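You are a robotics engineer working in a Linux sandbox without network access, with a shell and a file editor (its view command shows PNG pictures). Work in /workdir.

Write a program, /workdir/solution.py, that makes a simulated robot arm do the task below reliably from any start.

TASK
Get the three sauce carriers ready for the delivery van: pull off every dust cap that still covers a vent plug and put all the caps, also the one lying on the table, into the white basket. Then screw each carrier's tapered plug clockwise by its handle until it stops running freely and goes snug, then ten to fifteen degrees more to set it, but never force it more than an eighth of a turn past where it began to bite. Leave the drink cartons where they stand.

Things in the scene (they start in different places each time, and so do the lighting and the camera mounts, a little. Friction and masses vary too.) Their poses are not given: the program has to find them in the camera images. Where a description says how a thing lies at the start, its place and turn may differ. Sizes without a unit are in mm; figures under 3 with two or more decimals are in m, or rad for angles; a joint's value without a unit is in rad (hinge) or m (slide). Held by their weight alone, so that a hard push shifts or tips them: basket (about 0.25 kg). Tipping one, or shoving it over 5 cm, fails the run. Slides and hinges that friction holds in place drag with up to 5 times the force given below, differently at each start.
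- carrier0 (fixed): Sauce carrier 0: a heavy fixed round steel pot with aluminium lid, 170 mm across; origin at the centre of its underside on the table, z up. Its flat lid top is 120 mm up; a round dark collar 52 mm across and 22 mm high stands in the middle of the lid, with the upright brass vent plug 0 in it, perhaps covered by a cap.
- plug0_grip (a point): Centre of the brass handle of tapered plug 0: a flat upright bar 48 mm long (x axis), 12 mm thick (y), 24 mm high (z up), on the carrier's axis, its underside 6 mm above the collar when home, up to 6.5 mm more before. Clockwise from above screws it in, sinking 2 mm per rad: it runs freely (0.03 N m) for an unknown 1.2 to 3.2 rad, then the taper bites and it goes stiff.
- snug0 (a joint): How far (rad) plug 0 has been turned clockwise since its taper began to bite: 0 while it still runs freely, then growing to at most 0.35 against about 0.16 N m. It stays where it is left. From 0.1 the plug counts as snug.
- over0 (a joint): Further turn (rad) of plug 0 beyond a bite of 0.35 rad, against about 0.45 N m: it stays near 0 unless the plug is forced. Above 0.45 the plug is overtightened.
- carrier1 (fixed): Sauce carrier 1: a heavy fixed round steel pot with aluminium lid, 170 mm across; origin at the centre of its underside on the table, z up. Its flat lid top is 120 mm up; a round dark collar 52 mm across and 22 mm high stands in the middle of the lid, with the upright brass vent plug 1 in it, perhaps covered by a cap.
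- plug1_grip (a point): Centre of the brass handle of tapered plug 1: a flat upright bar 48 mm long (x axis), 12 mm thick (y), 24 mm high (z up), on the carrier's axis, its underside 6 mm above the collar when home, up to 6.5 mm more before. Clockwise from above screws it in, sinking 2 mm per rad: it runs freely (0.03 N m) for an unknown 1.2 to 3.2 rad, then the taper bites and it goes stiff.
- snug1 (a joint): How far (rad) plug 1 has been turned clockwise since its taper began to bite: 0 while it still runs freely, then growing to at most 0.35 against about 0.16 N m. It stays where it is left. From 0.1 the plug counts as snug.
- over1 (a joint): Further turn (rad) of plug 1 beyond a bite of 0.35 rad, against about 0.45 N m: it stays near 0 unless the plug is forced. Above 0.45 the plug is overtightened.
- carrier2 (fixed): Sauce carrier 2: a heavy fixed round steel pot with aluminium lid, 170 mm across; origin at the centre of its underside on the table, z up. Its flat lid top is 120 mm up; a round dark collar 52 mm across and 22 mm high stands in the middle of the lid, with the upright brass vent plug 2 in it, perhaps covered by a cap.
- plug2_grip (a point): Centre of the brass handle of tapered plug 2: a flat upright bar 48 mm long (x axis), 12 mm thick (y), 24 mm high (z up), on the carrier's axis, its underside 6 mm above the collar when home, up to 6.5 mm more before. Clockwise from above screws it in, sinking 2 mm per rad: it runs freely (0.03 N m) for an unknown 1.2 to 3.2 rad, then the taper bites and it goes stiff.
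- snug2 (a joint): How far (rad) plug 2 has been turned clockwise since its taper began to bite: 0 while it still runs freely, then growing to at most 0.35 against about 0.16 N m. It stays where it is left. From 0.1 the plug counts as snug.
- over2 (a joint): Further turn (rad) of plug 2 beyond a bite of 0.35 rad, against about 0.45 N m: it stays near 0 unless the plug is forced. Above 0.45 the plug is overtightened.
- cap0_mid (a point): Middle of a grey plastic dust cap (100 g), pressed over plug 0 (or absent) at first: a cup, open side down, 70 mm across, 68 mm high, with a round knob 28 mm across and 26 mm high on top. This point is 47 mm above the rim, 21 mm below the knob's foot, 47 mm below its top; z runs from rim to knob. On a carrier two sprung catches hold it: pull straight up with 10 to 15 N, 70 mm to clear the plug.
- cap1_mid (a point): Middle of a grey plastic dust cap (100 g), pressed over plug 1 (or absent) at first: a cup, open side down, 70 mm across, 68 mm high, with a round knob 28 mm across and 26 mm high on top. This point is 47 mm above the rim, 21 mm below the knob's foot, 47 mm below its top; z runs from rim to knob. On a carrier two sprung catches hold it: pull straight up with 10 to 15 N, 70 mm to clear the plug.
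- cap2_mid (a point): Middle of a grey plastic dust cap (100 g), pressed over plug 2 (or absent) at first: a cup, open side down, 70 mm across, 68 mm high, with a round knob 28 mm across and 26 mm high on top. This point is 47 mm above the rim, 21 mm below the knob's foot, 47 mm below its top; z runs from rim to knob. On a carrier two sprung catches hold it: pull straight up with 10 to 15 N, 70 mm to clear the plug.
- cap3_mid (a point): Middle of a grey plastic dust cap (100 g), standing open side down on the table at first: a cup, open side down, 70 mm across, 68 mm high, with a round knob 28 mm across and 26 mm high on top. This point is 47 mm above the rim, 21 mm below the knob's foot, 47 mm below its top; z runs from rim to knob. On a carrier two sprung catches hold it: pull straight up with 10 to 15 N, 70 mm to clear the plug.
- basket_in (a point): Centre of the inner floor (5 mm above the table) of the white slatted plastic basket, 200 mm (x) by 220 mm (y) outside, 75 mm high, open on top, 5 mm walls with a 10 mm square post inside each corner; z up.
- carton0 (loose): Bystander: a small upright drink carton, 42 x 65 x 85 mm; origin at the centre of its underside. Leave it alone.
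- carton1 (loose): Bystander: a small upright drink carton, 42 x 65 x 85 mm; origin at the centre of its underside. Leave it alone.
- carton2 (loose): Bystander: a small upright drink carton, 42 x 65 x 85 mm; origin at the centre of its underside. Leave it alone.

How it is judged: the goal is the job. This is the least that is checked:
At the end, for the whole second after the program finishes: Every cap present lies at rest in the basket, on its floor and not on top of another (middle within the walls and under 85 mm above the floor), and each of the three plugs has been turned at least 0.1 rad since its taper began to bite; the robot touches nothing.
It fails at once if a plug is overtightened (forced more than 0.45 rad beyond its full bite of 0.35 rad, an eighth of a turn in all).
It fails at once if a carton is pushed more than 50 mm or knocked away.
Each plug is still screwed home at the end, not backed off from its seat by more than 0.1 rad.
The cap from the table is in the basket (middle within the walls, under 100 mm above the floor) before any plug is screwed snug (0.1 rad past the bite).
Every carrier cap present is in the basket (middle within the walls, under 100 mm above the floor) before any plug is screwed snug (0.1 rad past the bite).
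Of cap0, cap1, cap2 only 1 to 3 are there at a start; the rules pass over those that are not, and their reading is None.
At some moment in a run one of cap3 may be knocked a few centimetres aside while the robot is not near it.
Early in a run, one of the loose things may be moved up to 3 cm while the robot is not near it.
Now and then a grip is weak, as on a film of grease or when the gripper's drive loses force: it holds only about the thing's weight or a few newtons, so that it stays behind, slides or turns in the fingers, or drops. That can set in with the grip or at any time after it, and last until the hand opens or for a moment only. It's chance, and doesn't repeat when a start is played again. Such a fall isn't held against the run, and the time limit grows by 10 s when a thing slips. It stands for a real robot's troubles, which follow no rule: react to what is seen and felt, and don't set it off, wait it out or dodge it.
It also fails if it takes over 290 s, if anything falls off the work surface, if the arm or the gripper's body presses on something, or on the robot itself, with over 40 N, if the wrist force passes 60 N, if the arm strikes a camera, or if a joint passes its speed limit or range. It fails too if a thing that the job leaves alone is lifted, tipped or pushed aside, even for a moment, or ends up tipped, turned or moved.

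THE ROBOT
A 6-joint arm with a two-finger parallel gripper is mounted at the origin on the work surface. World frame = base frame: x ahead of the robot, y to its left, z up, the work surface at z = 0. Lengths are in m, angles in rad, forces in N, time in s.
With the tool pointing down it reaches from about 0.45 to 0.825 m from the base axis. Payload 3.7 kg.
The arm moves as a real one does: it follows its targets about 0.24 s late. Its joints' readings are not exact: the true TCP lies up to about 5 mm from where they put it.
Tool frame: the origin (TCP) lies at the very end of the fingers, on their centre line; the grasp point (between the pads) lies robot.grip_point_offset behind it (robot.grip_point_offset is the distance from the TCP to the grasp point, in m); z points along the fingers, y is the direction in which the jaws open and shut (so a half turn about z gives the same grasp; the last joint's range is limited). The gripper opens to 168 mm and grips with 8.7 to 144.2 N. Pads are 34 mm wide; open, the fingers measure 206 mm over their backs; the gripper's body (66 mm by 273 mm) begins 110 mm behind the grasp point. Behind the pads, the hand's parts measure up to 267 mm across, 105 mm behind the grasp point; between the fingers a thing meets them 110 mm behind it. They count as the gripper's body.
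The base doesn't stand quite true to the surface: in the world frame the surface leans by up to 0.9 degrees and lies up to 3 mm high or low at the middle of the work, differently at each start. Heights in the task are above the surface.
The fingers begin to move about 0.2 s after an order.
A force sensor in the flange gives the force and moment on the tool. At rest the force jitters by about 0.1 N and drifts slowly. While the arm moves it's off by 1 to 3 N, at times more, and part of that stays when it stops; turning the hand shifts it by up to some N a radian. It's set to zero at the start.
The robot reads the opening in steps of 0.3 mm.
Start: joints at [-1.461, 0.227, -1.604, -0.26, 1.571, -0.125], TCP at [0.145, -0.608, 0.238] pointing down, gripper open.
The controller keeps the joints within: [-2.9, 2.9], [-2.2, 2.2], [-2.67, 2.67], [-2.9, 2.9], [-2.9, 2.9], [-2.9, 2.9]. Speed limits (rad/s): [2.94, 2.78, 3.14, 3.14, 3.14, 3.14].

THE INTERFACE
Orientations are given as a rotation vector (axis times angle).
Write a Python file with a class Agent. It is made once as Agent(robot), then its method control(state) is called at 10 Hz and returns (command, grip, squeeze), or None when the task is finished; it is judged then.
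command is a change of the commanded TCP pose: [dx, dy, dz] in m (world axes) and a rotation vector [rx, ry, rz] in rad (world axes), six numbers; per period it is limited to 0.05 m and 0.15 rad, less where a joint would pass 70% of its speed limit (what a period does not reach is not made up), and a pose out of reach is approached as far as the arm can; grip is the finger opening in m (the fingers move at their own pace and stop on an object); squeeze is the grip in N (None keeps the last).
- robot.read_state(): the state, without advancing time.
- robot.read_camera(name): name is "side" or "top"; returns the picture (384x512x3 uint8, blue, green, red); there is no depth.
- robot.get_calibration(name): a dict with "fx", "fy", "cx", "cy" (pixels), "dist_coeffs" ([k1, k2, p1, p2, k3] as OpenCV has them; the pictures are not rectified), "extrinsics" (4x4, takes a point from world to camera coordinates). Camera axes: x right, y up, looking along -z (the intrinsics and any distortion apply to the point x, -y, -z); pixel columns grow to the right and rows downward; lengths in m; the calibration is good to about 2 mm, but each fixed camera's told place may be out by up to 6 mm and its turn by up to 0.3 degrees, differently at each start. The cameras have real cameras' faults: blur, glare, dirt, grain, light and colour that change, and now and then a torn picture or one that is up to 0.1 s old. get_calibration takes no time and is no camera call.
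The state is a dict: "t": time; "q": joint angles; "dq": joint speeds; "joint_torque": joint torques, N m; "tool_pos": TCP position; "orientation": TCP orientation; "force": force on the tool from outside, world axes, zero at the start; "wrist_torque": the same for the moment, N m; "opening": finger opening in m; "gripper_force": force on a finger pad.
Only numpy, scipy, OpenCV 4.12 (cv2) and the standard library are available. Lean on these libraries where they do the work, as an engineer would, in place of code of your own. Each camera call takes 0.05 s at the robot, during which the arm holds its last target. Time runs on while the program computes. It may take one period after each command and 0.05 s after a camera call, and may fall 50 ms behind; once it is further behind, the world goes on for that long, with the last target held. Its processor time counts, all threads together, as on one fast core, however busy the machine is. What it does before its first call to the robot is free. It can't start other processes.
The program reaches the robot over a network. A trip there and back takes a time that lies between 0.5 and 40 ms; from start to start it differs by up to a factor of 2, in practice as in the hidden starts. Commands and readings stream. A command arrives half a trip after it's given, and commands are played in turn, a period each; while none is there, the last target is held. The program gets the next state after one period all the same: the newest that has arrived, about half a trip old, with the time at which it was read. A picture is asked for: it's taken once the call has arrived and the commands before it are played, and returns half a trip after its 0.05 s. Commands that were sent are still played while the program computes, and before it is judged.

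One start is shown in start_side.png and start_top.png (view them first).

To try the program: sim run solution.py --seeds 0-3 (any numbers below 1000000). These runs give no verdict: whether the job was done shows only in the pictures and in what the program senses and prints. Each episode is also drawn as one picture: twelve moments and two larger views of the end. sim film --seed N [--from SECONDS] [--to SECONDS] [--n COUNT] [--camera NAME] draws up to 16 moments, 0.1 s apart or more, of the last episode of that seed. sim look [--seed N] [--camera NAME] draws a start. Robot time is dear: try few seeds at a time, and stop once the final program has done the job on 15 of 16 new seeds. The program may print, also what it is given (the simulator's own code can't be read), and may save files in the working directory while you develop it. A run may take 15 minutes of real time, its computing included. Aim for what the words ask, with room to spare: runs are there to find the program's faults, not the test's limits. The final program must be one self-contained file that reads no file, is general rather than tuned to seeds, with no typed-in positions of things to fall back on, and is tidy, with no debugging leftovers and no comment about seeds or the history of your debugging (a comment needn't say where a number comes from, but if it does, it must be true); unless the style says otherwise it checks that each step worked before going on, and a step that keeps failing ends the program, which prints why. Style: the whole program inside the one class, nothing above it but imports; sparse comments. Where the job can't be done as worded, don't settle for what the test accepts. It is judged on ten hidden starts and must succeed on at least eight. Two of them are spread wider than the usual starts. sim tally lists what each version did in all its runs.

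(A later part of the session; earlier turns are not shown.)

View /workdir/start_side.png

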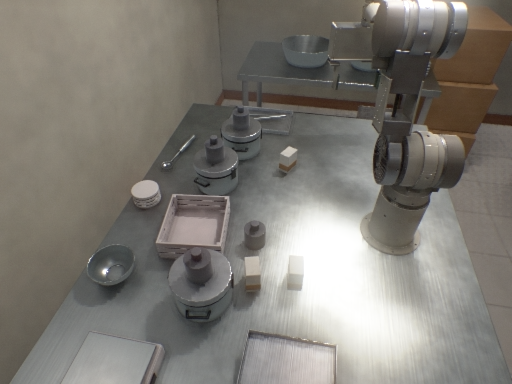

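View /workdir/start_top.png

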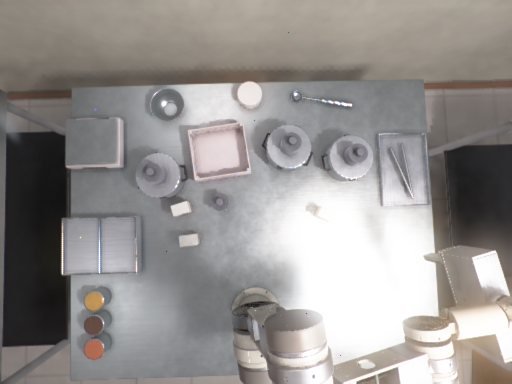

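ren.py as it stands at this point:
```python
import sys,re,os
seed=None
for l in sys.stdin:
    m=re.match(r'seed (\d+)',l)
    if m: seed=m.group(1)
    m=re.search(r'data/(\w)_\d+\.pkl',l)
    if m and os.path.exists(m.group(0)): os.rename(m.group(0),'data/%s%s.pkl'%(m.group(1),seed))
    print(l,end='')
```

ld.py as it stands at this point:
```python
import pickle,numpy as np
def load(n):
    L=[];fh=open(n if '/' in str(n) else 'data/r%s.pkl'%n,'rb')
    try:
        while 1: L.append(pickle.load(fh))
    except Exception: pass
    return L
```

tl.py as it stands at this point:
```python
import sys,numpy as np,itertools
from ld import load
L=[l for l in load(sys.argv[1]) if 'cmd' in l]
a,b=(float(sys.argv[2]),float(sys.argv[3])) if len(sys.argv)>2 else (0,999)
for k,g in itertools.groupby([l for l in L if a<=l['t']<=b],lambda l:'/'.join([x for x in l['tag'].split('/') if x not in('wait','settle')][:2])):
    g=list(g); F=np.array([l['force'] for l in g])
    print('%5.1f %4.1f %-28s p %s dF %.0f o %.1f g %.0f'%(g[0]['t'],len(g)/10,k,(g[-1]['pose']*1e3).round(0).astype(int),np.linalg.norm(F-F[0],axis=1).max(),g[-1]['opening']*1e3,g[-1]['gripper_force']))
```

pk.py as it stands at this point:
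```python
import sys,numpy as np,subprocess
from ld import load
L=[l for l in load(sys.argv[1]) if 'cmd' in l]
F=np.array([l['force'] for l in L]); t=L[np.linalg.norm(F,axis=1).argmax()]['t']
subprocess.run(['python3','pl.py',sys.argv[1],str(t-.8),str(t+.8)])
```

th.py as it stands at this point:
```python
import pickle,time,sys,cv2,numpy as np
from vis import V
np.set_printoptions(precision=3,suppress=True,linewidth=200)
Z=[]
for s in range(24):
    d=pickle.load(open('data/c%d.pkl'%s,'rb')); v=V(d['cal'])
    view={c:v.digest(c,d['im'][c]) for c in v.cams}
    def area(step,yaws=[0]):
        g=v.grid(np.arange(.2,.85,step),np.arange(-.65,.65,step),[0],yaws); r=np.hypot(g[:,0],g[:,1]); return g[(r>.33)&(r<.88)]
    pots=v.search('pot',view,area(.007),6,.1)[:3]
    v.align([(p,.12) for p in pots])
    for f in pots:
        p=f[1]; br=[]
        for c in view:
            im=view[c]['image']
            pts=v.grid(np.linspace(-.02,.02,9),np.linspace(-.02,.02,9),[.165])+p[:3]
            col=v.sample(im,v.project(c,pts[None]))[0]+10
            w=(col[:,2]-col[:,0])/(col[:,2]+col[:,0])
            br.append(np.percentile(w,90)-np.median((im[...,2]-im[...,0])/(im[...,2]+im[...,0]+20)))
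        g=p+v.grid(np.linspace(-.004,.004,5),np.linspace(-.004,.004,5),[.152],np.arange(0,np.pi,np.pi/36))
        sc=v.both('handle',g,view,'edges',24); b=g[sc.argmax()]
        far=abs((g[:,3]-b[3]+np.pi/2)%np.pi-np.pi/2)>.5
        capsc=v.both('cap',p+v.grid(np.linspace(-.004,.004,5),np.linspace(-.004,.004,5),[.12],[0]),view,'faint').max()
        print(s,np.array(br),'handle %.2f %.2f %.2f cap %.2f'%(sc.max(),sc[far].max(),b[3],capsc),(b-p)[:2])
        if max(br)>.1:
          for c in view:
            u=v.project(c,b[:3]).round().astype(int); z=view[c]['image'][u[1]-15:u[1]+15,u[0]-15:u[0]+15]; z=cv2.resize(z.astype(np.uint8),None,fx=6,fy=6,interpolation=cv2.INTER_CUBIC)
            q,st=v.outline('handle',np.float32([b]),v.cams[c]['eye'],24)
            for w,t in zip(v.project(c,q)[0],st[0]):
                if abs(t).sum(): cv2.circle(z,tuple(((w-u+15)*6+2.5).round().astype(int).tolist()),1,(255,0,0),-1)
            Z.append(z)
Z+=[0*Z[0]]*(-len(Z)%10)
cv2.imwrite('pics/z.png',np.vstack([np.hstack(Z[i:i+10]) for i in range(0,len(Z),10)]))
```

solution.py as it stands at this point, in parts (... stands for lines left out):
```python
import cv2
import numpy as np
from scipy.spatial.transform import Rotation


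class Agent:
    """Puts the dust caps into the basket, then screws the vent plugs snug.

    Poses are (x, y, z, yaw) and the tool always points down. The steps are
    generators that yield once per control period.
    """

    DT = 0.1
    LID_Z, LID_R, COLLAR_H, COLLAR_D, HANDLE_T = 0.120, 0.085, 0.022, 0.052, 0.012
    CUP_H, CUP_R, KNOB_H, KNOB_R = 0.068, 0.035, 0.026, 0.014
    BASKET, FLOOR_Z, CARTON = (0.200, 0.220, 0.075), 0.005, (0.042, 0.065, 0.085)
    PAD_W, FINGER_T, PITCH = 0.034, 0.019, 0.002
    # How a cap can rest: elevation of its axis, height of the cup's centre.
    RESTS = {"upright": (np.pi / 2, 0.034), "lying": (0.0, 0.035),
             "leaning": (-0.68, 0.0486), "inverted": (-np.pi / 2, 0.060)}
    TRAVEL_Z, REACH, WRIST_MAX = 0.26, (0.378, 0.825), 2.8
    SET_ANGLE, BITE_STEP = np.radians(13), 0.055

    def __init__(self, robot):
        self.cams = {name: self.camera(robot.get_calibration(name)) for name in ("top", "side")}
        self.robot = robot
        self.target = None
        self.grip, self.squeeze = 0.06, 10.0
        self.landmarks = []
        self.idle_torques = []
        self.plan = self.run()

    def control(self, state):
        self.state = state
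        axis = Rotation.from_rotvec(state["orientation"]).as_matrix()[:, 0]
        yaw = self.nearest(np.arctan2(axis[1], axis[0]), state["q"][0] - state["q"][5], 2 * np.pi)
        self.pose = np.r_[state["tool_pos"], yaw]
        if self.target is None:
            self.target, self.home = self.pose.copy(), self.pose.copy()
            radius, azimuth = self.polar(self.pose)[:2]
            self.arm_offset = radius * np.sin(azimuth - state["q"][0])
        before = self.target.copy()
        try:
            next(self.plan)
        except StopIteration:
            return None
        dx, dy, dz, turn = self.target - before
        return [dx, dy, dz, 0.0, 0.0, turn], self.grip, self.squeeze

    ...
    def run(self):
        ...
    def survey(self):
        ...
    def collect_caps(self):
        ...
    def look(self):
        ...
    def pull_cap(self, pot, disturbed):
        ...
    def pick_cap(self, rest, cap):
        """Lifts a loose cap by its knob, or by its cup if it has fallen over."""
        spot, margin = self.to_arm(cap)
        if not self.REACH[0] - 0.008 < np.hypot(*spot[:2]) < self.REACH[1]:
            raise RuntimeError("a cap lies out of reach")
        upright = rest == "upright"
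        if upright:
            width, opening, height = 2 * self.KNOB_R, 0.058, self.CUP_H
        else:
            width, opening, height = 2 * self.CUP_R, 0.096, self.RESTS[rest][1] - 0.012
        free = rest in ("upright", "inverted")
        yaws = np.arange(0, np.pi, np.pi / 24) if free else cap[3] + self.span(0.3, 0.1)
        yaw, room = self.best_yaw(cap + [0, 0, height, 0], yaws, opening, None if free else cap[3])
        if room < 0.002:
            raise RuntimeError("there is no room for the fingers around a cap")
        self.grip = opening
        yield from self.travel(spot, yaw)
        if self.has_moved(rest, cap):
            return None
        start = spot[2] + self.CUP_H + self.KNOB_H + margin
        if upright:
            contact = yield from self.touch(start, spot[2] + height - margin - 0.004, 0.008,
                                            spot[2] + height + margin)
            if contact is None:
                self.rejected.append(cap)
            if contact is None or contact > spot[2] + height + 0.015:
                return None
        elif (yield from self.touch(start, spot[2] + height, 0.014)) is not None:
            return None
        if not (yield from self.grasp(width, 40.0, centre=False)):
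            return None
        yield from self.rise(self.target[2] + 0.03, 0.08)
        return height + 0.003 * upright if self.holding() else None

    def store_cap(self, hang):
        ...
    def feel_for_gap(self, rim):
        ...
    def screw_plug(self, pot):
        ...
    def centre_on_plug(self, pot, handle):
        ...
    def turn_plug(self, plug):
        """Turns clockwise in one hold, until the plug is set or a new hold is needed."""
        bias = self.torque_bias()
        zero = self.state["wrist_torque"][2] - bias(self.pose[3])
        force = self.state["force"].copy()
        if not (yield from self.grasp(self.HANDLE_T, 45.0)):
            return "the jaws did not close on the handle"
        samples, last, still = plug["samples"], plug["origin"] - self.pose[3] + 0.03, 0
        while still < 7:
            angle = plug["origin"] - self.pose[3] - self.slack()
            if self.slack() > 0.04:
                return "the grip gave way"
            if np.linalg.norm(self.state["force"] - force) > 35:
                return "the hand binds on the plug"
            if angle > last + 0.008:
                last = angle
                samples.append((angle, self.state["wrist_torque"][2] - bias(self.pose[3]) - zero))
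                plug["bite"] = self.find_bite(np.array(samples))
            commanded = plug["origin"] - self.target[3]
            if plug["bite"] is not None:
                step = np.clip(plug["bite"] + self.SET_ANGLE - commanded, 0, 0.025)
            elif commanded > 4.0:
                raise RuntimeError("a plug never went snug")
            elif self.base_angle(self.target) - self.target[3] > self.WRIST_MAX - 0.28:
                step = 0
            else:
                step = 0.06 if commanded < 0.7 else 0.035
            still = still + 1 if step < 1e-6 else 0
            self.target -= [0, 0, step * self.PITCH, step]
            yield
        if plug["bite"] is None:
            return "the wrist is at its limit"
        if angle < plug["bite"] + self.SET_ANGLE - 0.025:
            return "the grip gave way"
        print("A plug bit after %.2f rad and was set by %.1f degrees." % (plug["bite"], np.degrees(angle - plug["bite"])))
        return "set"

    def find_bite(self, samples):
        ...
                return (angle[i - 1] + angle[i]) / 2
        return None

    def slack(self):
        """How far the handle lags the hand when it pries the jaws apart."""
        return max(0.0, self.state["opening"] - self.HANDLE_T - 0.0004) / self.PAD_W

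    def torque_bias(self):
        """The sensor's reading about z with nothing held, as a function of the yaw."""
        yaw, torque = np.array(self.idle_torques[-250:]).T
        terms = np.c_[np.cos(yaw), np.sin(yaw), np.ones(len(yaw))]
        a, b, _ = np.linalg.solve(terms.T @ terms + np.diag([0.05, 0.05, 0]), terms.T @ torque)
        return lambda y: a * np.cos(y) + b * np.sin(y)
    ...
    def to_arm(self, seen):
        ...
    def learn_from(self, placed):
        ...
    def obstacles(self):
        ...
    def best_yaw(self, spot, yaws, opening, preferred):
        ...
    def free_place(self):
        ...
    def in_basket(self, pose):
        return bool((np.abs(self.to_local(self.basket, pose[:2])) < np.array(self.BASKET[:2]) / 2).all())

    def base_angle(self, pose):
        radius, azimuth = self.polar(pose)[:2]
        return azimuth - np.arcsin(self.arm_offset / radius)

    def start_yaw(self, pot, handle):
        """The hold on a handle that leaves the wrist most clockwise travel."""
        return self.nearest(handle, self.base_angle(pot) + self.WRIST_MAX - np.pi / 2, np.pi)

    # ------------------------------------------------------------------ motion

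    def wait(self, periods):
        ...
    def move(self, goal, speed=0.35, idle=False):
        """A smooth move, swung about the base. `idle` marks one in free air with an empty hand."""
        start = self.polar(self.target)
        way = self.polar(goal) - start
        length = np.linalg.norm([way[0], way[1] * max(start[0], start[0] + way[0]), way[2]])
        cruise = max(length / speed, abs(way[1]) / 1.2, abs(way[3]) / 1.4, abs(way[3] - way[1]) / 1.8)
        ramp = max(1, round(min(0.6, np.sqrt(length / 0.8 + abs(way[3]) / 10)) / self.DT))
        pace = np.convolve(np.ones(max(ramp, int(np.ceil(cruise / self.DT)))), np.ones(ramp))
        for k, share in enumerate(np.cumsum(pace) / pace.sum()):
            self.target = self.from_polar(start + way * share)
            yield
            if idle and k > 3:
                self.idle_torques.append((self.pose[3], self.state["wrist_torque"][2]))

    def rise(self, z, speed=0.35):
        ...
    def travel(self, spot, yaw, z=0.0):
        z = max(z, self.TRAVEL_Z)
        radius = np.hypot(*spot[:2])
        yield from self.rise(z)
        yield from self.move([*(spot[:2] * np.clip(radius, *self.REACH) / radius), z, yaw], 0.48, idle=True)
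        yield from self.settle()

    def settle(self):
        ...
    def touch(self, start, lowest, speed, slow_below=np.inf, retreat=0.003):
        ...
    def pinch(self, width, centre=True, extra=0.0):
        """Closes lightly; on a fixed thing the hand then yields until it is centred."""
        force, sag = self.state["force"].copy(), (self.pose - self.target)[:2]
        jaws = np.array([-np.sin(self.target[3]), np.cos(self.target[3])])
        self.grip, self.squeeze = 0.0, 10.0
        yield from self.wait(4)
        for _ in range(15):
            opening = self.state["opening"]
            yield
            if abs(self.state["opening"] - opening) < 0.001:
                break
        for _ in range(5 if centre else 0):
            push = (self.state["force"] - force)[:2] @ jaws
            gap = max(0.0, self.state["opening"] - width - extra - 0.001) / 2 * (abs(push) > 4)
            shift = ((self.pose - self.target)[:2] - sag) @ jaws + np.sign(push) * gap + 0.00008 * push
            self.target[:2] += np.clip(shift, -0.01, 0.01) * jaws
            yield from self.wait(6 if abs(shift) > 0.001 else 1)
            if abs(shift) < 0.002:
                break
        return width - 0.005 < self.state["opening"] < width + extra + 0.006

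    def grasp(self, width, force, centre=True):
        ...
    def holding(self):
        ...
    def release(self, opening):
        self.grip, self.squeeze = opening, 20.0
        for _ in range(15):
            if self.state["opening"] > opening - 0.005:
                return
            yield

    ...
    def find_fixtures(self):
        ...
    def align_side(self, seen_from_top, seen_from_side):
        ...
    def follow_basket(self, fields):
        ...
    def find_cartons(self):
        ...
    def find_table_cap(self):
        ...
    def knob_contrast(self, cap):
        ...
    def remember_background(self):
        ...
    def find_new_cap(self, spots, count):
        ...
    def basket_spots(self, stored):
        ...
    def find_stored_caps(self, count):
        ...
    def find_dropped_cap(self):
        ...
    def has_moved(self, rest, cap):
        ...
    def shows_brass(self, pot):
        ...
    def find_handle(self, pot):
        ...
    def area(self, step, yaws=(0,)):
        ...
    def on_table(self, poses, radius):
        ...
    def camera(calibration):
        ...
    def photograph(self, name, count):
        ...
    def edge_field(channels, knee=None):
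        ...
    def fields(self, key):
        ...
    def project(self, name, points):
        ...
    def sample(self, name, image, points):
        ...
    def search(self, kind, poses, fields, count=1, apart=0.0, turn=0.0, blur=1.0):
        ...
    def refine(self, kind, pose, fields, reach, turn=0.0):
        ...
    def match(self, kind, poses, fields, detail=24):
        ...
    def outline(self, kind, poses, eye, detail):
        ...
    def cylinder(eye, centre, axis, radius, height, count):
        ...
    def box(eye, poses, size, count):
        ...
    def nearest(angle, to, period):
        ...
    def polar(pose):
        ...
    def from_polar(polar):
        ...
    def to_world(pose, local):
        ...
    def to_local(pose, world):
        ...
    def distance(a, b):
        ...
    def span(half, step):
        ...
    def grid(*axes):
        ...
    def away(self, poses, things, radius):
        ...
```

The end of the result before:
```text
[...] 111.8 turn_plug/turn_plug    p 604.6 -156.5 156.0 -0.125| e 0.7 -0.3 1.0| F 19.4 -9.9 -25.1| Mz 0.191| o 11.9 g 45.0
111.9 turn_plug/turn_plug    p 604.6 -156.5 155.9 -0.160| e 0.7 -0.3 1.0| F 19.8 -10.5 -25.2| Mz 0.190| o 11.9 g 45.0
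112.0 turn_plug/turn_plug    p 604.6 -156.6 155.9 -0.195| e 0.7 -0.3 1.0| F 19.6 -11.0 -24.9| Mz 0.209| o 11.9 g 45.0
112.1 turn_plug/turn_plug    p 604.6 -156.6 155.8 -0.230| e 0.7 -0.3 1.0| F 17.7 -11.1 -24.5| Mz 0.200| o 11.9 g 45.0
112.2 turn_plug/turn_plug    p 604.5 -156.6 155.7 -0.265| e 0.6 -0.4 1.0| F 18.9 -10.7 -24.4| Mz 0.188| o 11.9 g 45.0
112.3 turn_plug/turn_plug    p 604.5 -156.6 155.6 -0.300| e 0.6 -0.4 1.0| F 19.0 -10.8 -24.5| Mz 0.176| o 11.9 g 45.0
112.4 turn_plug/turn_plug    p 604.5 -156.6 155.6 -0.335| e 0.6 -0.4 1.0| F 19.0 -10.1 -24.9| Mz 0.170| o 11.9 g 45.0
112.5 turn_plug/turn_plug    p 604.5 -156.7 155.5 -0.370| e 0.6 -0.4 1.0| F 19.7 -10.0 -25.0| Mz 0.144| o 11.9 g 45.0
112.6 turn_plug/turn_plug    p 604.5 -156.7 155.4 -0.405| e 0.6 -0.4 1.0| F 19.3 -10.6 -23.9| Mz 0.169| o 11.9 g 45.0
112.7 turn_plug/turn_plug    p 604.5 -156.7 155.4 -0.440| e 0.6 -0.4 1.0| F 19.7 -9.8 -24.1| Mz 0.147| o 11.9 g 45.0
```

```bash
cd /workdir; python3 - <<'E'
s=open('solution.py').read()
def rep(a,b):
    global s
    assert s.count(a)==1,(s.count(a),a); s=s.replace(a,b)
def method(name,nxt,text):
    global s
    a=s.index("    def %s("%name); b=s.index(nxt,a+10); s=s[:a]+text+s[b:]
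rep("self.grip, self.squeeze = opening, 20.0","self.grip, self.squeeze = opening, 10.0")
rep("for _ in range(5 if centre else 0):","for _ in range(7 if centre else 0):")
rep('''            yield from self.wait(6 if abs(shift) > 0.001 else 1)
            if abs(shift) < 0.002:
                break
''','''            yield from self.wait(5 if abs(shift) > 0.0007 else 1)
            if abs(push) < 7 and abs(shift) < 0.002:
                break
''')
rep("self.idle_torques = []","self.idle_loads = []")
rep('''self.idle_torques.append((self.pose[3], self.state["wrist_torque"][2]))''','''self.idle_loads.append(np.r_[self.pose[3], self.load])''')
rep('''        self.pose = np.r_[state["tool_pos"], yaw]
''','''        self.pose = np.r_[state["tool_pos"], yaw]
        self.load = np.r_[state["force"], state["wrist_torque"][2]]
''')
method('torque_bias','    # -----','''    def sensor_bias(self):
        """What the sensor reads with nothing held, as a function of the yaw; zeroed here and now."""
        def terms(yaw):
            return np.array([np.cos(yaw), np.sin(yaw), np.ones_like(yaw)])

        samples = np.array(self.idle_loads[-250:])
        basis = terms(samples[:, 0])
        fit = np.linalg.solve(basis @ basis.T + np.diag([0.05, 0.05, 0]), basis @ samples[:, 1:])
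        zero = self.load - terms(self.pose[3]) @ fit
        return lambda yaw: zero + terms(yaw) @ fit

''')
rep('''        bias = self.torque_bias()
        zero = self.state["wrist_torque"][2] - bias(self.pose[3])
        force = self.state["force"].copy()
''','''        bias = self.sensor_bias()
''')
rep('''            if self.slack() > 0.04:''','''            load = self.load - bias(self.pose[3])
            if self.slack() > 0.04:''')
rep('np.linalg.norm(self.state["force"] - force) > 35','np.linalg.norm(load[:3]) > 35')
rep('samples.append((angle, self.state["wrist_torque"][2] - bias(self.pose[3]) - zero))','samples.append((angle, load[3]))')
rep('''            self.target -= [0, 0, step * self.PITCH, step]
''','''            self.target += np.r_[self.YIELD * load[:3], 0] - [0, 0, step * self.PITCH, step]
''')
rep("SET_ANGLE, BITE_STEP = np.radians(13), 0.055","SET_ANGLE, BITE_STEP = np.radians(13), 0.055\n    YIELD = 1e-5  # m per N and period: how the hand gives way while it turns a plug")
rep("TRAVEL_Z, REACH, WRIST_MAX = 0.26, (0.378, 0.825), 2.8","TRAVEL_Z, REACH, LEAN_WITHIN, WRIST_MAX = 0.26, (0.30, 0.825), 0.395, 2.8")
rep('''        dx, dy, dz, turn = self.target - before
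        return [dx, dy, dz, 0.0, 0.0, turn], self.grip, self.squeeze
''','''        turn = self.attitude(self.target) * self.attitude(before).inv()
        return [*(self.target - before)[:3], *turn.as_rotvec()], self.grip, self.squeeze
''')
rep('''    def start_yaw(''','''    def attitude(self, pose):
        """The tool's turn away from straight down; near the base it leans inward to reach."""
        lean = max(0.0, self.LEAN_WITHIN - np.hypot(*pose[:2])) / 0.35
        base = self.base_angle(pose)
        return Rotation.from_euler("ZYZ", [base, lean, pose[3] - base])

    def start_yaw(''')
rep("and the tool always points down. The","and the tool points down. The")
rep("self.REACH[0] - 0.008 <","self.REACH[0] <")
rep('''        radius = np.hypot(*spot[:2])
        yield from self.rise(z)
        yield from self.move([*(spot[:2] * np.clip(radius, *self.REACH) / radius), z, yaw], 0.48, idle=True)''','''        yield from self.rise(z)
        yield from self.move([*spot[:2], z, yaw], 0.48, idle=True)''')
open('solution.py','w').write(s)
E
cat > inj.py <<'E'
    drops = 0
    def store_cap(s, hang):
        s.drops += 1
        if s.drops == 1:
            g = Base.store_cap(s, hang); k = None
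            for _ in g:
                if k is None and s.distance(s.target, s.basket) < 0.9 and np.linalg.norm(s.state['dq'][:1]) > .1: k = 0
                if k is not None:
                    k += 1
                    if k == 2 + int(s.basket[0] * 1e4) % 5: s.grip = 0.04; print('inject drop', s.state['t'], s.pose.round(3))
                    if k == 8 + int(s.basket[0] * 1e4) % 5:
                        s.grip = 0; yield from s.wait(4); return None
                yield
        if s.drops == 2:
            yield from s.rise(.3)
            yield from s.move([.33, -.03, .3, s.target[3]], .3); yield from s.settle()
            z = s.to_arm(np.array([.33, -.03, hang, 0]))[0][2]
            yield from s.touch(z + .03, z - .02, .008, retreat=0); yield from s.release(s.state['opening'] + .02)
            print('inject near base', s.state['t'], s.state['q'].round(2)); return None
        return (yield from Base.store_cap(s, hang))
    def screw_plug(s, pot):
        yield
E
cat solution.py devtail.py inj.py > dev.py
time sim run dev.py --seeds 6-9 | python3 ren.py
```

```text
seed 6: ran (73.75 s, 1.84 s of it while the program computed)
  peaks (forces smoothed over 0.04 s; joint_speed as a share of its limit): {'wrist_N': 15.48, 'joint_speed': 0.45}
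  printed:
    data/r_1799218354702210.pkl
    0 table cap 0.70 [ 0.461 -0.116]
    inject drop 17.4417 [ 0.682 -0.096  0.286  0.521]
    A cap was missed or slipped; looking again.
    inject near base 43.05 [-0.33 -0.34 -2.54 -0.45  1.57 -0.38]
    A cap was missed or slipped; looking again.
    46 table cap 0.72 [ 0.46  -0.076]
    Stopped: the cap does not go down into the basket
    landmarks [([0.68, -0.12], [2.5, 1.4, 3.6]), ([0.44, -0.29], [2.7, 1.2, 5.3])] side [2.7 6.7]
seed 7: ran (150.27 s, 8.72 s of it while the program computed)
  peaks (forces smoothed over 0.04 s; joint_speed as a share of its limit): {'wrist_N': 22.76, 'joint_speed': 0.42}
  printed:
    data/r_1799218354706507.pkl
    0 table cap 0.58 [ 0.385 -0.168]
    inject drop 17.2417 [ 0.68  -0.212  0.286  0.437]
    A cap was missed or slipped; looking again.
    inject near base 43.85 [-0.33 -0.33 -2.54 -0.46  1.57 -1.14]
    A cap was missed or slipped; looking again.
    79 table cap 0.76 [ 0.324 -0.031]
    102 dropped cap 0.55 upright [ 0.333 -0.152  0.     0.   ]
    128 dropped cap 0.42 lying [0.658 0.104 0.142 4.962]
    A cap was missed or slipped; looking again.
    145 dropped cap 0.41 upright [ 0.439 -0.436  0.005  0.   ]
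    145 stored [('upr', [50, -62]), ('upr', [44, 50]), ('lea', [-51, 22])]
    Done: the caps are in the basket and the plugs are set.
    landmarks [([0.69, -0.19], [1.8, 1.4, 4.8]), ([0.68, 0.1], [1.3, 1.7, 8.1]), ([0.59, 0.38], [1.2, 1.0, 11.1]), ([0.44, -0.44], [2.3, -1.4, 0.4]), ([0.53, -0.45], [-6.6, 8.3, 8.6]), ([0.52, -0.33], [-3.5, 4.8, 5.3])] side [3.6 4. ]
seed 8: ran (171.04 s, 11.84 s of it while the program computed)
  peaks (forces smoothed over 0.04 s; joint_speed as a share of its limit): {'wrist_N': 48.9, 'joint_speed': 0.42}
  printed:
    data/r_1799218354855571.pkl
    0 table cap 0.70 [ 0.446 -0.131]
    inject drop 17.7083 [ 0.687 -0.106  0.286  0.494]
    A cap was missed or slipped; looking again.
    inject near base 47.7917 [-0.33 -0.33 -2.54 -0.46  1.57 -1.68]
    A cap was missed or slipped; looking again.
    51 table cap 0.73 [ 0.324 -0.031]
    75 dropped cap 0.52 upright [ 0.467 -0.096  0.     0.   ]
    101 dropped cap 0.44 lying [0.747 0.263 0.    2.936]
    A cap was missed or slipped; looking again.
    118 dropped cap 0.44 lying [0.747 0.263 0.    2.905]
    A cap was missed or slipped; looking again.
    134 dropped cap 0.44 lying [0.747 0.263 0.    2.905]
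    A cap was missed or slipped; looking again.
    151 dropped cap 0.44 lying [0.747 0.264 0.    2.936]
    A cap was missed or slipped; looking again.
    Stopped: a cap could not be found or brought into the basket
    landmarks [([0.7, -0.14], [2.0, 1.4, 2.6]), ([0.53, 0.43], [1.2, 2.4, 2.8]), ([0.49, 0.11], [2.8, 1.2, 3.1])] side [-4.9 -0. ]
seed 9: ran (109.74 s, 6.52 s of it while the program computed)
  peaks (forces smoothed over 0.04 s; joint_speed as a share of its limit): {'wrist_N': 21.19, 'joint_speed': 0.49}
  printed:
    data/r_1799218354767005.pkl
    0 table cap 0.67 [0.476 0.094]
    inject drop 18.35 [ 0.577 -0.154  0.286  0.363]
    A cap was missed or slipped; looking again.
    inject near base 45.75 [-0.33 -0.33 -2.54 -0.46  1.57 -0.25]
    A cap was missed or slipped; looking again.
    49 table cap 0.70 [ 0.328 -0.025]
    76 dropped cap 0.62 upright [0.442 0.061 0.    0.   ]
    104 dropped cap 0.51 lying [ 0.612 -0.061  0.     5.23 ]
    Stopped: there is no room for the fingers around a cap
    landmarks [([0.57, -0.19], [-2.0, 2.8, 3.0]), ([0.44, -0.39], [-2.6, -1.3, 5.6]), ([0.51, 0.35], [-13.0, 9.4, 8.9]), ([0.41, 0.36], [-9.1, 0.7, 1.9])] side [-4. 16.]
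seed 6 drawn, picture: /workdir/pics/film_40_6.png
seed 7 drawn, picture: /workdir/pics/film_40_7.png
seed 8 drawn, picture: /workdir/pics/film_40_8.png
seed 9 drawn, picture: /workdir/pics/film_40_9.png
4 run

real	4m27.540s
user	0m0.068s
sys	0m0.014s
```

```bash
cd /workdir; cat > ph.py <<'E'
import sys,cv2,numpy as np
from ld import load
rows=[]
for a in sys.argv[1:]:
    s,*k=a.split(':'); L=load(s); P=[l for l in L if 'photo' in l]
    tops=[i for i,l in enumerate(P) if l['photo']=='top']; i=tops[int(k[0]) if k else -1]
    t=cv2.resize(P[i]['image'].astype(np.uint8)[70:270,100:420],None,fx=3,fy=3,interpolation=cv2.INTER_CUBIC)
    d=cv2.resize(P[i+1]['image'].astype(np.uint8)[100:340,100:370],None,fx=2.5,fy=2.5,interpolation=cv2.INTER_CUBIC)
    r=np.hstack([t,d]); cv2.putText(r,'%s t=%.0f'%(a,P[i]['at']),(5,25),0,.8,(0,0,255),2); rows.append(r)
cv2.imwrite('pics/z.png',np.vstack(rows))
E
python3 ph.py 6 7 ; cp pics/z.png pics/z1.png; python3 ph.py 8 9; python3 tl.py 6 46 80; python3 tl.py 8 100 120;  python3 pk.py 8
```

View /workdir/pics/z1.png

View /workdir/pics/z.png

```text
 46.0  0.3 look/move                    p [ 196 -568  260 -992] dF 1 o 47.1 g 0
 46.4  2.4 pick_cap/travel              p [ 464  -82  262 -399] dF 3 o 58.1 g 0
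 50.0  5.6 pick_cap/touch               p [ 462  -75   76 -393] dF 15 o 58.1 g 0
 55.9  1.0 pick_cap/grasp               p [ 463  -75   77 -393] dF 1 o 27.4 g 40
 56.9  0.5 pick_cap/rise                p [ 462  -75   85 -393] dF 2 o 27.4 g 40
 57.4 13.0 store_cap/store_cap          p [ 665  170  152 -655] dF 14 o 27.4 g 40
 70.8  0.4 release                      p [ 666  170  154 -655] dF 1 o 34.0 g 0
 71.2  0.7 rise/move                    p [ 666  171  209 -655] dF 2 o 47.4 g 0
 71.9  0.6                              p [ 665  171  260 -655] dF 1 o 47.4 g 0
100.1  1.0 look/move                    p [  206  -581   260 -3002] dF 3 o 43.5 g 0
101.1  3.7 pick_cap/travel              p [ 750  260  261 -215] dF 10 o 96.1 g 0
107.5  5.8 pick_cap/touch               p [ 749  264   64 -204] dF 50 o 96.1 g 0
113.5  1.0 look/rise                    p [ 752  265  209 -205] dF 2 o 96.1 g 0
114.5  3.3 look/move                    p [  198  -602   262 -1823] dF 7 o 96.1 g 0
117.8  0.1 pick_cap/travel              p [  176  -605   262 -1859] dF 0 o 96.1 g 0
112.2 pick_cap/touch         p 749.1 264.2 70.7 -0.205| e 0.0 -0.5 5.8| F 4.3 -0.4 0.7| Mz -0.059| o 96.1 g 0.0
112.3 pick_cap/touch         p 749.1 264.2 69.3 -0.205| e 0.1 -0.5 5.8| F 4.8 0.5 0.4| Mz -0.063| o 96.1 g 0.0
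112.4 pick_cap/touch         p 749.1 264.2 67.9 -0.205| e 0.0 -0.5 5.8| F 4.5 -0.7 -0.2| Mz -0.047| o 96.1 g 0.0
112.5 pick_cap/touch         p 749.1 264.2 66.5 -0.205| e 0.0 -0.5 5.8| F 4.6 -0.1 0.5| Mz -0.061| o 96.1 g 0.0
112.6 pick_cap/touch         p 749.1 264.2 65.1 -0.205| e 0.1 -0.5 5.8| F 4.8 0.0 0.4| Mz -0.063| o 96.1 g 0.0
112.7 pick_cap/touch         p 749.1 264.1 63.7 -0.205| e 0.0 -0.5 5.8| F 4.7 0.1 0.5| Mz -0.057| o 96.1 g 0.0
112.8 pick_cap/touch         p 749.1 264.2 62.3 -0.205| e 0.1 -0.5 5.8| F 4.7 0.1 0.2| Mz -0.061| o 96.1 g 0.0
112.9 pick_cap/touch/wait    p 749.5 264.2 61.9 -0.203| e 0.4 -0.4 -3.0| F -14.9 -8.6 22.3| Mz 0.838| o 95.8 g 10.9
113.0 pick_cap/touch/wait    p 749.7 264.3 61.7 -0.201| e 0.6 -0.3 -3.2| F -28.2 -13.4 34.5| Mz 1.419| o 95.8 g 17.1
113.1 pick_cap/touch/wait    p 749.7 264.3 61.8 -0.201| e 0.6 -0.4 -3.1| F -20.7 -11.1 28.1| Mz 1.089| o 95.8 g 14.1
113.2 pick_cap/touch/wait    p 749.0 264.1 62.2 -0.204| e -0.1 -0.5 -2.7| F 4.5 0.4 0.3| Mz -0.068| o 96.1 g 0.1
113.3 pick_cap/touch/wait    p 748.4 264.0 62.5 -0.204| e -0.7 -0.7 -2.3| F 4.4 0.5 -0.3| Mz -0.067| o 96.1 g 0.0
113.4 pick_cap/touch/wait    p 748.6 264.0 63.7 -0.204| e -0.5 -0.6 -1.1| F 4.8 0.2 -0.3| Mz -0.065| o 96.1 g 0.0
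113.5 look/rise/move         p 748.9 264.1 64.8 -0.205| e -0.2 -0.5 -6.6| F 4.6 -0.2 -0.1| Mz -0.057| o 96.1 g 0.0
113.6 look/rise/move         p 749.0 264.1 65.3 -0.205| e -0.1 -0.5 -19.1| F 4.6 -0.1 -0.0| Mz -0.053| o 96.1 g 0.0
113.7 look/rise/move         p 748.6 264.0 66.1 -0.205| e -0.4 -0.6 -37.8| F 4.7 0.3 -1.0| Mz -0.070| o 96.1 g 0.0
113.8 look/rise/move         p 748.2 263.9 70.5 -0.205| e -0.8 -0.7 -59.4| F 4.1 -0.4 -1.9| Mz -0.057| o 96.1 g 0.0
```

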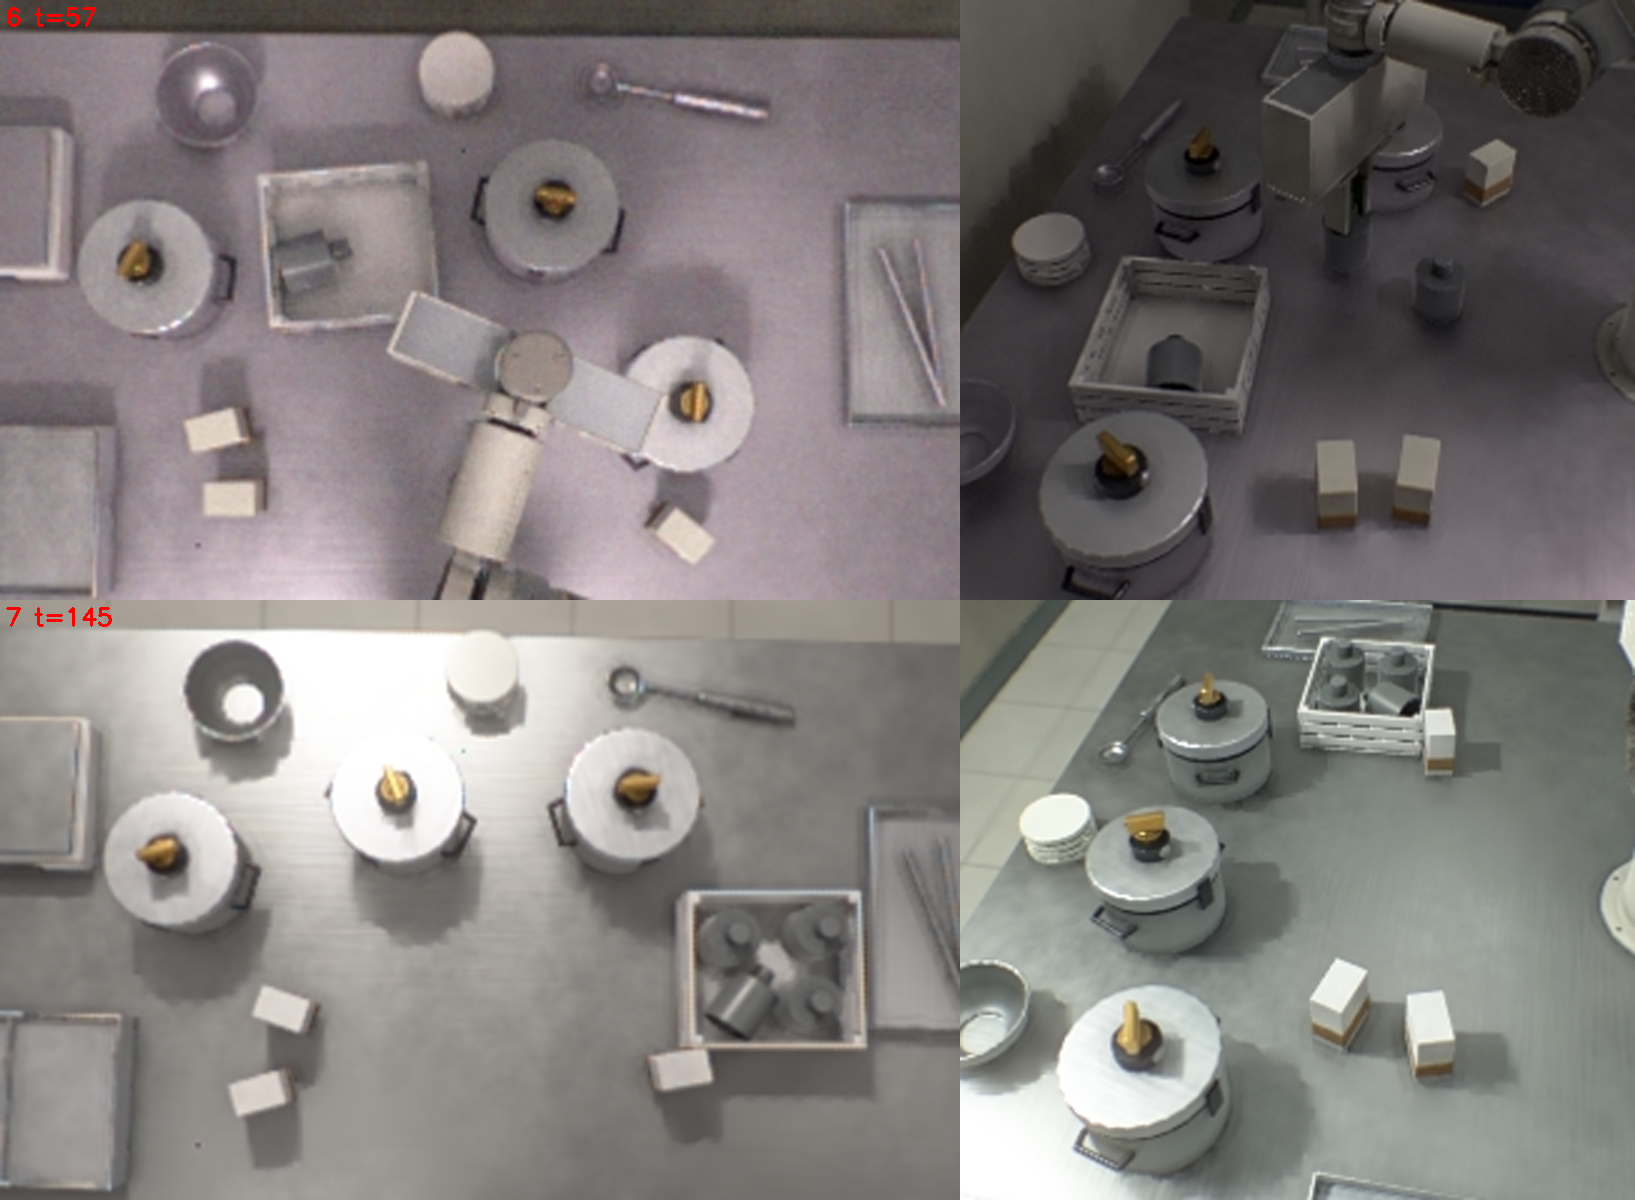

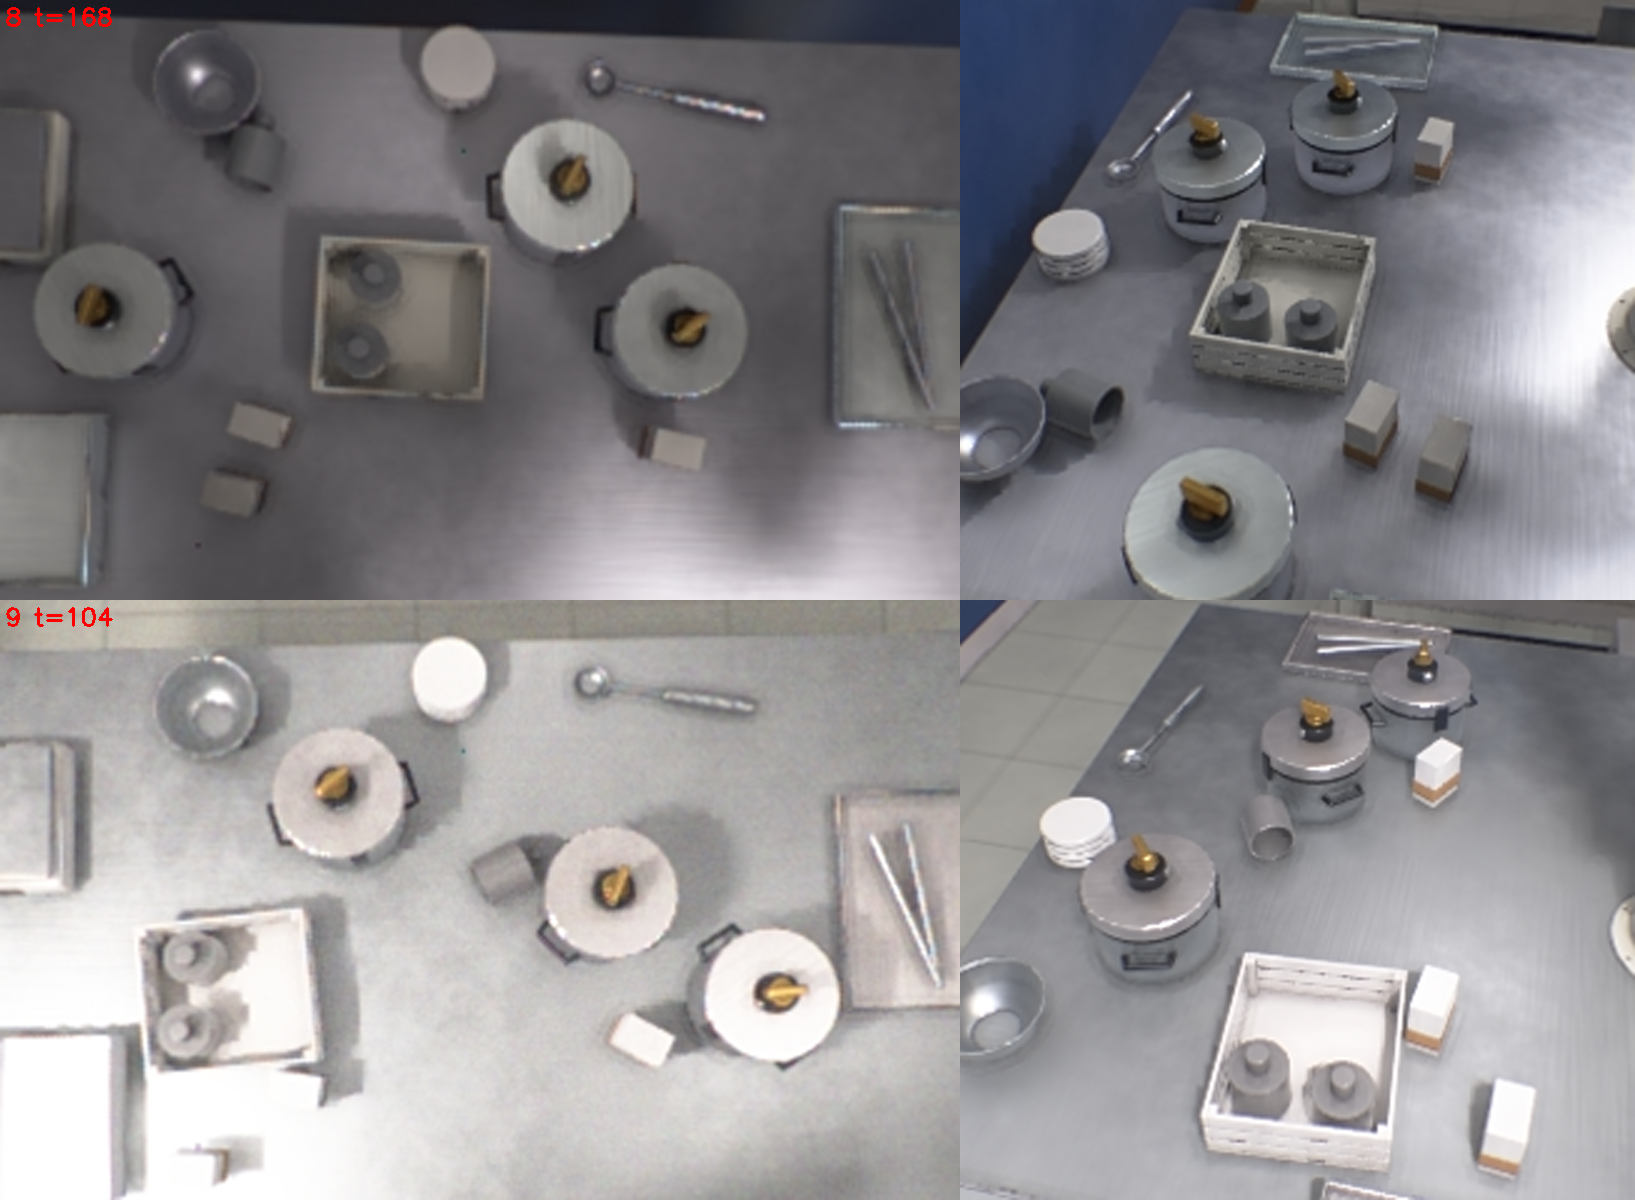

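```bash
cd /workdir; cat > rp.py <<'E'
import sys,cv2,numpy as np
from ld import load
from solution import Agent
np.set_printoptions(precision=2,suppress=True,linewidth=200)
class R:
    def __init__(s,cal): s.cal=cal; s.im={}
    def get_calibration(s,c): return dict(s.cal[c],dist_coeffs=np.zeros(5))
    def read_camera(s,c): return s.im[c]
def looks(seed):
    L=load(seed); r=R(L[0]['cal']); a=Agent(r); st=[l for l in L if 'cmd' in l][0]; first=True; prev=None
    for l in L:
        if 'photo' in l:
            r.im[l['photo']]=l['image'].astype(np.float32); at=l['at']
            if first and l['photo']=='side': a.control(st); first=False; a.view0=a.view
        if 'stored' in l:
            a.view={c:a.photograph(c,3) for c in a.cams}; yield a,at,len(l['stored'])
if __name__=='__main__':
  for seed in sys.argv[1:]:
    for a,at,n in looks(seed):
        st=[];out=[]
        while len(st)<min(4,n+2) and len(a.basket_spots(st)):
            sc,k,c=a.find_new_cap(a.basket_spots(st),2); st.append((k,c))
            pts=c[:3]+a.grid(a.span(.02,.01),a.span(.02,.01),[.06])
            f=lambda v:np.median(a.sample('top',v['top']['image'],pts[None]))/np.median(v['top']['image'])
            out.append('%s %.2f %.2f %s'%(k[:3],sc,f(a.view)/f(a.view0),(a.to_local(a.basket,c[:2])*1e3).round().astype(int)))
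        print(seed,int(at),n,' | '.join(out))
E
for s in "2 3" "4 5 6" "7 1" "8 9"; do OMP_NUM_THREADS=1 python3 rp.py $s > /tmp/o_${s// /}.txt & done; wait; cat /tmp/o_*.txt
```

```text
2 32 1 upr 0.55 0.52 [ 44 -53] | lyi 0.24 0.98 [42 14] | lyi 0.24 0.99 [-51 -76]
2 62 2 upr 0.58 0.77 [44 53] | upr 0.47 0.50 [ 43 -54] | lyi 0.24 0.99 [-51 -76] | lea 0.23 0.99 [-50  -3]
2 87 3 upr 0.59 0.71 [-43  52] | upr 0.59 0.75 [44 52] | upr 0.48 0.51 [ 44 -54] | lyi 0.35 0.97 [-43 -66]
3 32 1 upr 0.56 0.63 [ 36 -54] | lea 0.26 1.02 [ 4 57] | lyi 0.23 0.97 [-66 -79]
3 60 2 upr 0.54 0.61 [ 37 -55] | upr 0.53 0.86 [43 52] | lyi 0.29 0.58 [9 8] | lea 0.24 0.98 [-62  13]
3 87 3 upr 0.55 0.60 [ 37 -56] | upr 0.55 0.84 [43 51] | upr 0.51 0.64 [-39  45] | lyi 0.32 0.61 [-11 -14]
4 33 1 upr 0.50 0.62 [-63 -38] | inv 0.24 1.07 [-24  73] | lyi 0.22 0.90 [ 19 -30]
4 58 2 upr 0.53 0.52 [ 27 -33] | upr 0.43 0.62 [-64 -33] | lea 0.26 1.00 [-7 49] | lyi 0.23 0.77 [-11 -77]
5 31 1 upr 0.60 0.78 [-38  53] | lyi 0.28 0.67 [-23  -4] | lea 0.19 0.96 [25 55]
5 57 2 upr 0.63 0.54 [ 43 -55] | upr 0.59 0.76 [-38  52] | lyi 0.31 0.94 [1 1] | lea 0.26 0.99 [31 46]
6 21 0 lea 0.42 0.65 [-15  62] | lyi 0.28 0.80 [50 61]
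6 46 0 lea 0.41 0.65 [-15  63] | lyi 0.28 0.81 [50 62]
7 20 0 lea 0.39 0.59 [-45  41] | lyi 0.27 1.02 [-71 -53]
7 47 0 lea 0.39 0.59 [-45  41] | lyi 0.26 1.02 [-73 -61]
7 78 1 upr 0.50 0.51 [-48 -50] | lea 0.37 0.52 [-55  24] | lyi 0.31 0.95 [ 21 -55]
7 102 2 upr 0.53 0.80 [ 46 -61] | lea 0.33 0.58 [-46  42] | upr 0.39 0.50 [-48 -49] | lea 0.32 0.76 [50 -6]
7 127 3 upr 0.49 0.80 [ 45 -61] | upr 0.45 0.72 [36 51] | lea 0.43 0.50 [-57  23] | upr 0.41 0.50 [-48 -49]
7 145 3 upr 0.49 0.80 [ 45 -61] | upr 0.45 0.71 [36 51] | lea 0.43 0.47 [-58  20] | upr 0.41 0.50 [-48 -49]
1 27 1 upr 0.58 0.58 [-46 -53] | lyi 0.32 0.97 [ 19 -40] | lea 0.29 0.81 [-59   2]
1 43 1 upr 0.58 0.58 [-46 -53] | lyi 0.32 0.97 [ 19 -40] | lea 0.30 0.80 [-58   2]
1 70 2 upr 0.58 0.58 [-45 -54] | upr 0.55 0.57 [ 45 -47] | lea 0.30 0.81 [-59   2] | lea 0.22 0.93 [68 16]
1 91 3 upr 0.61 0.58 [-45 -55] | upr 0.54 0.57 [ 46 -48] | upr 0.52 0.61 [45 57] | lea 0.28 0.82 [-60   2]
1 140 3 upr 0.61 0.58 [-45 -55] | upr 0.54 0.57 [ 46 -48] | upr 0.52 0.61 [45 57] | lea 0.29 0.82 [-60   2]
1 153 3 upr 0.61 0.58 [-45 -55] | upr 0.54 0.57 [ 46 -48] | upr 0.52 0.61 [45 57] | lea 0.28 0.82 [-60   2]
1 167 3 upr 0.61 0.58 [-45 -55] | upr 0.54 0.57 [ 46 -48] | upr 0.51 0.61 [46 57] | lea 0.29 0.82 [-60   2]
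8 21 0 lea 0.17 0.96 [42 54] | lea 0.16 0.96 [-24  57]
8 51 0 lea 0.18 0.96 [42 49] | lea 0.17 0.95 [-24  57]
8 75 1 upr 0.64 0.58 [52 37] | lyi 0.34 0.93 [ 71 -24] | lyi 0.23 0.89 [-10  14]
8 101 2 upr 0.66 0.60 [-44  52] | upr 0.62 0.58 [52 37] | lyi 0.34 0.90 [-5 -5] | lyi 0.33 0.94 [ 71 -25]
8 117 2 upr 0.66 0.58 [-44  52] | upr 0.62 0.57 [52 37] | lyi 0.36 0.88 [-5 -5] | lyi 0.32 0.92 [ 71 -24]
8 134 2 upr 0.66 0.60 [-44  52] | upr 0.63 0.56 [52 37] | lyi 0.35 0.89 [-5 -5] | lyi 0.32 0.90 [ 71 -24]
8 151 2 upr 0.66 0.59 [-44  52] | upr 0.63 0.56 [52 37] | lyi 0.35 0.88 [-9 -2] | lyi 0.32 0.90 [ 71 -25]
8 167 2 upr 0.66 0.59 [-44  52] | upr 0.63 0.56 [52 37] | lyi 0.35 0.87 [-9 -2] | lyi 0.33 0.90 [ 71 -24]
9 22 0 lyi 0.16 1.00 [-44  24] | lyi 0.17 1.00 [-60 -64]
9 49 0 lyi 0.16 1.00 [-44  23] | lyi 0.17 1.00 [-61 -64]
9 76 1 upr 0.56 0.70 [52 42] | lyi 0.26 0.64 [ 57 -17] | lyi 0.18 1.00 [-44  24]
9 104 2 upr 0.55 0.99 [-45  60] | upr 0.55 0.70 [56 42] | lea 0.24 0.98 [ -4 -22] | lyi 0.27 0.64 [ 58 -17]
```

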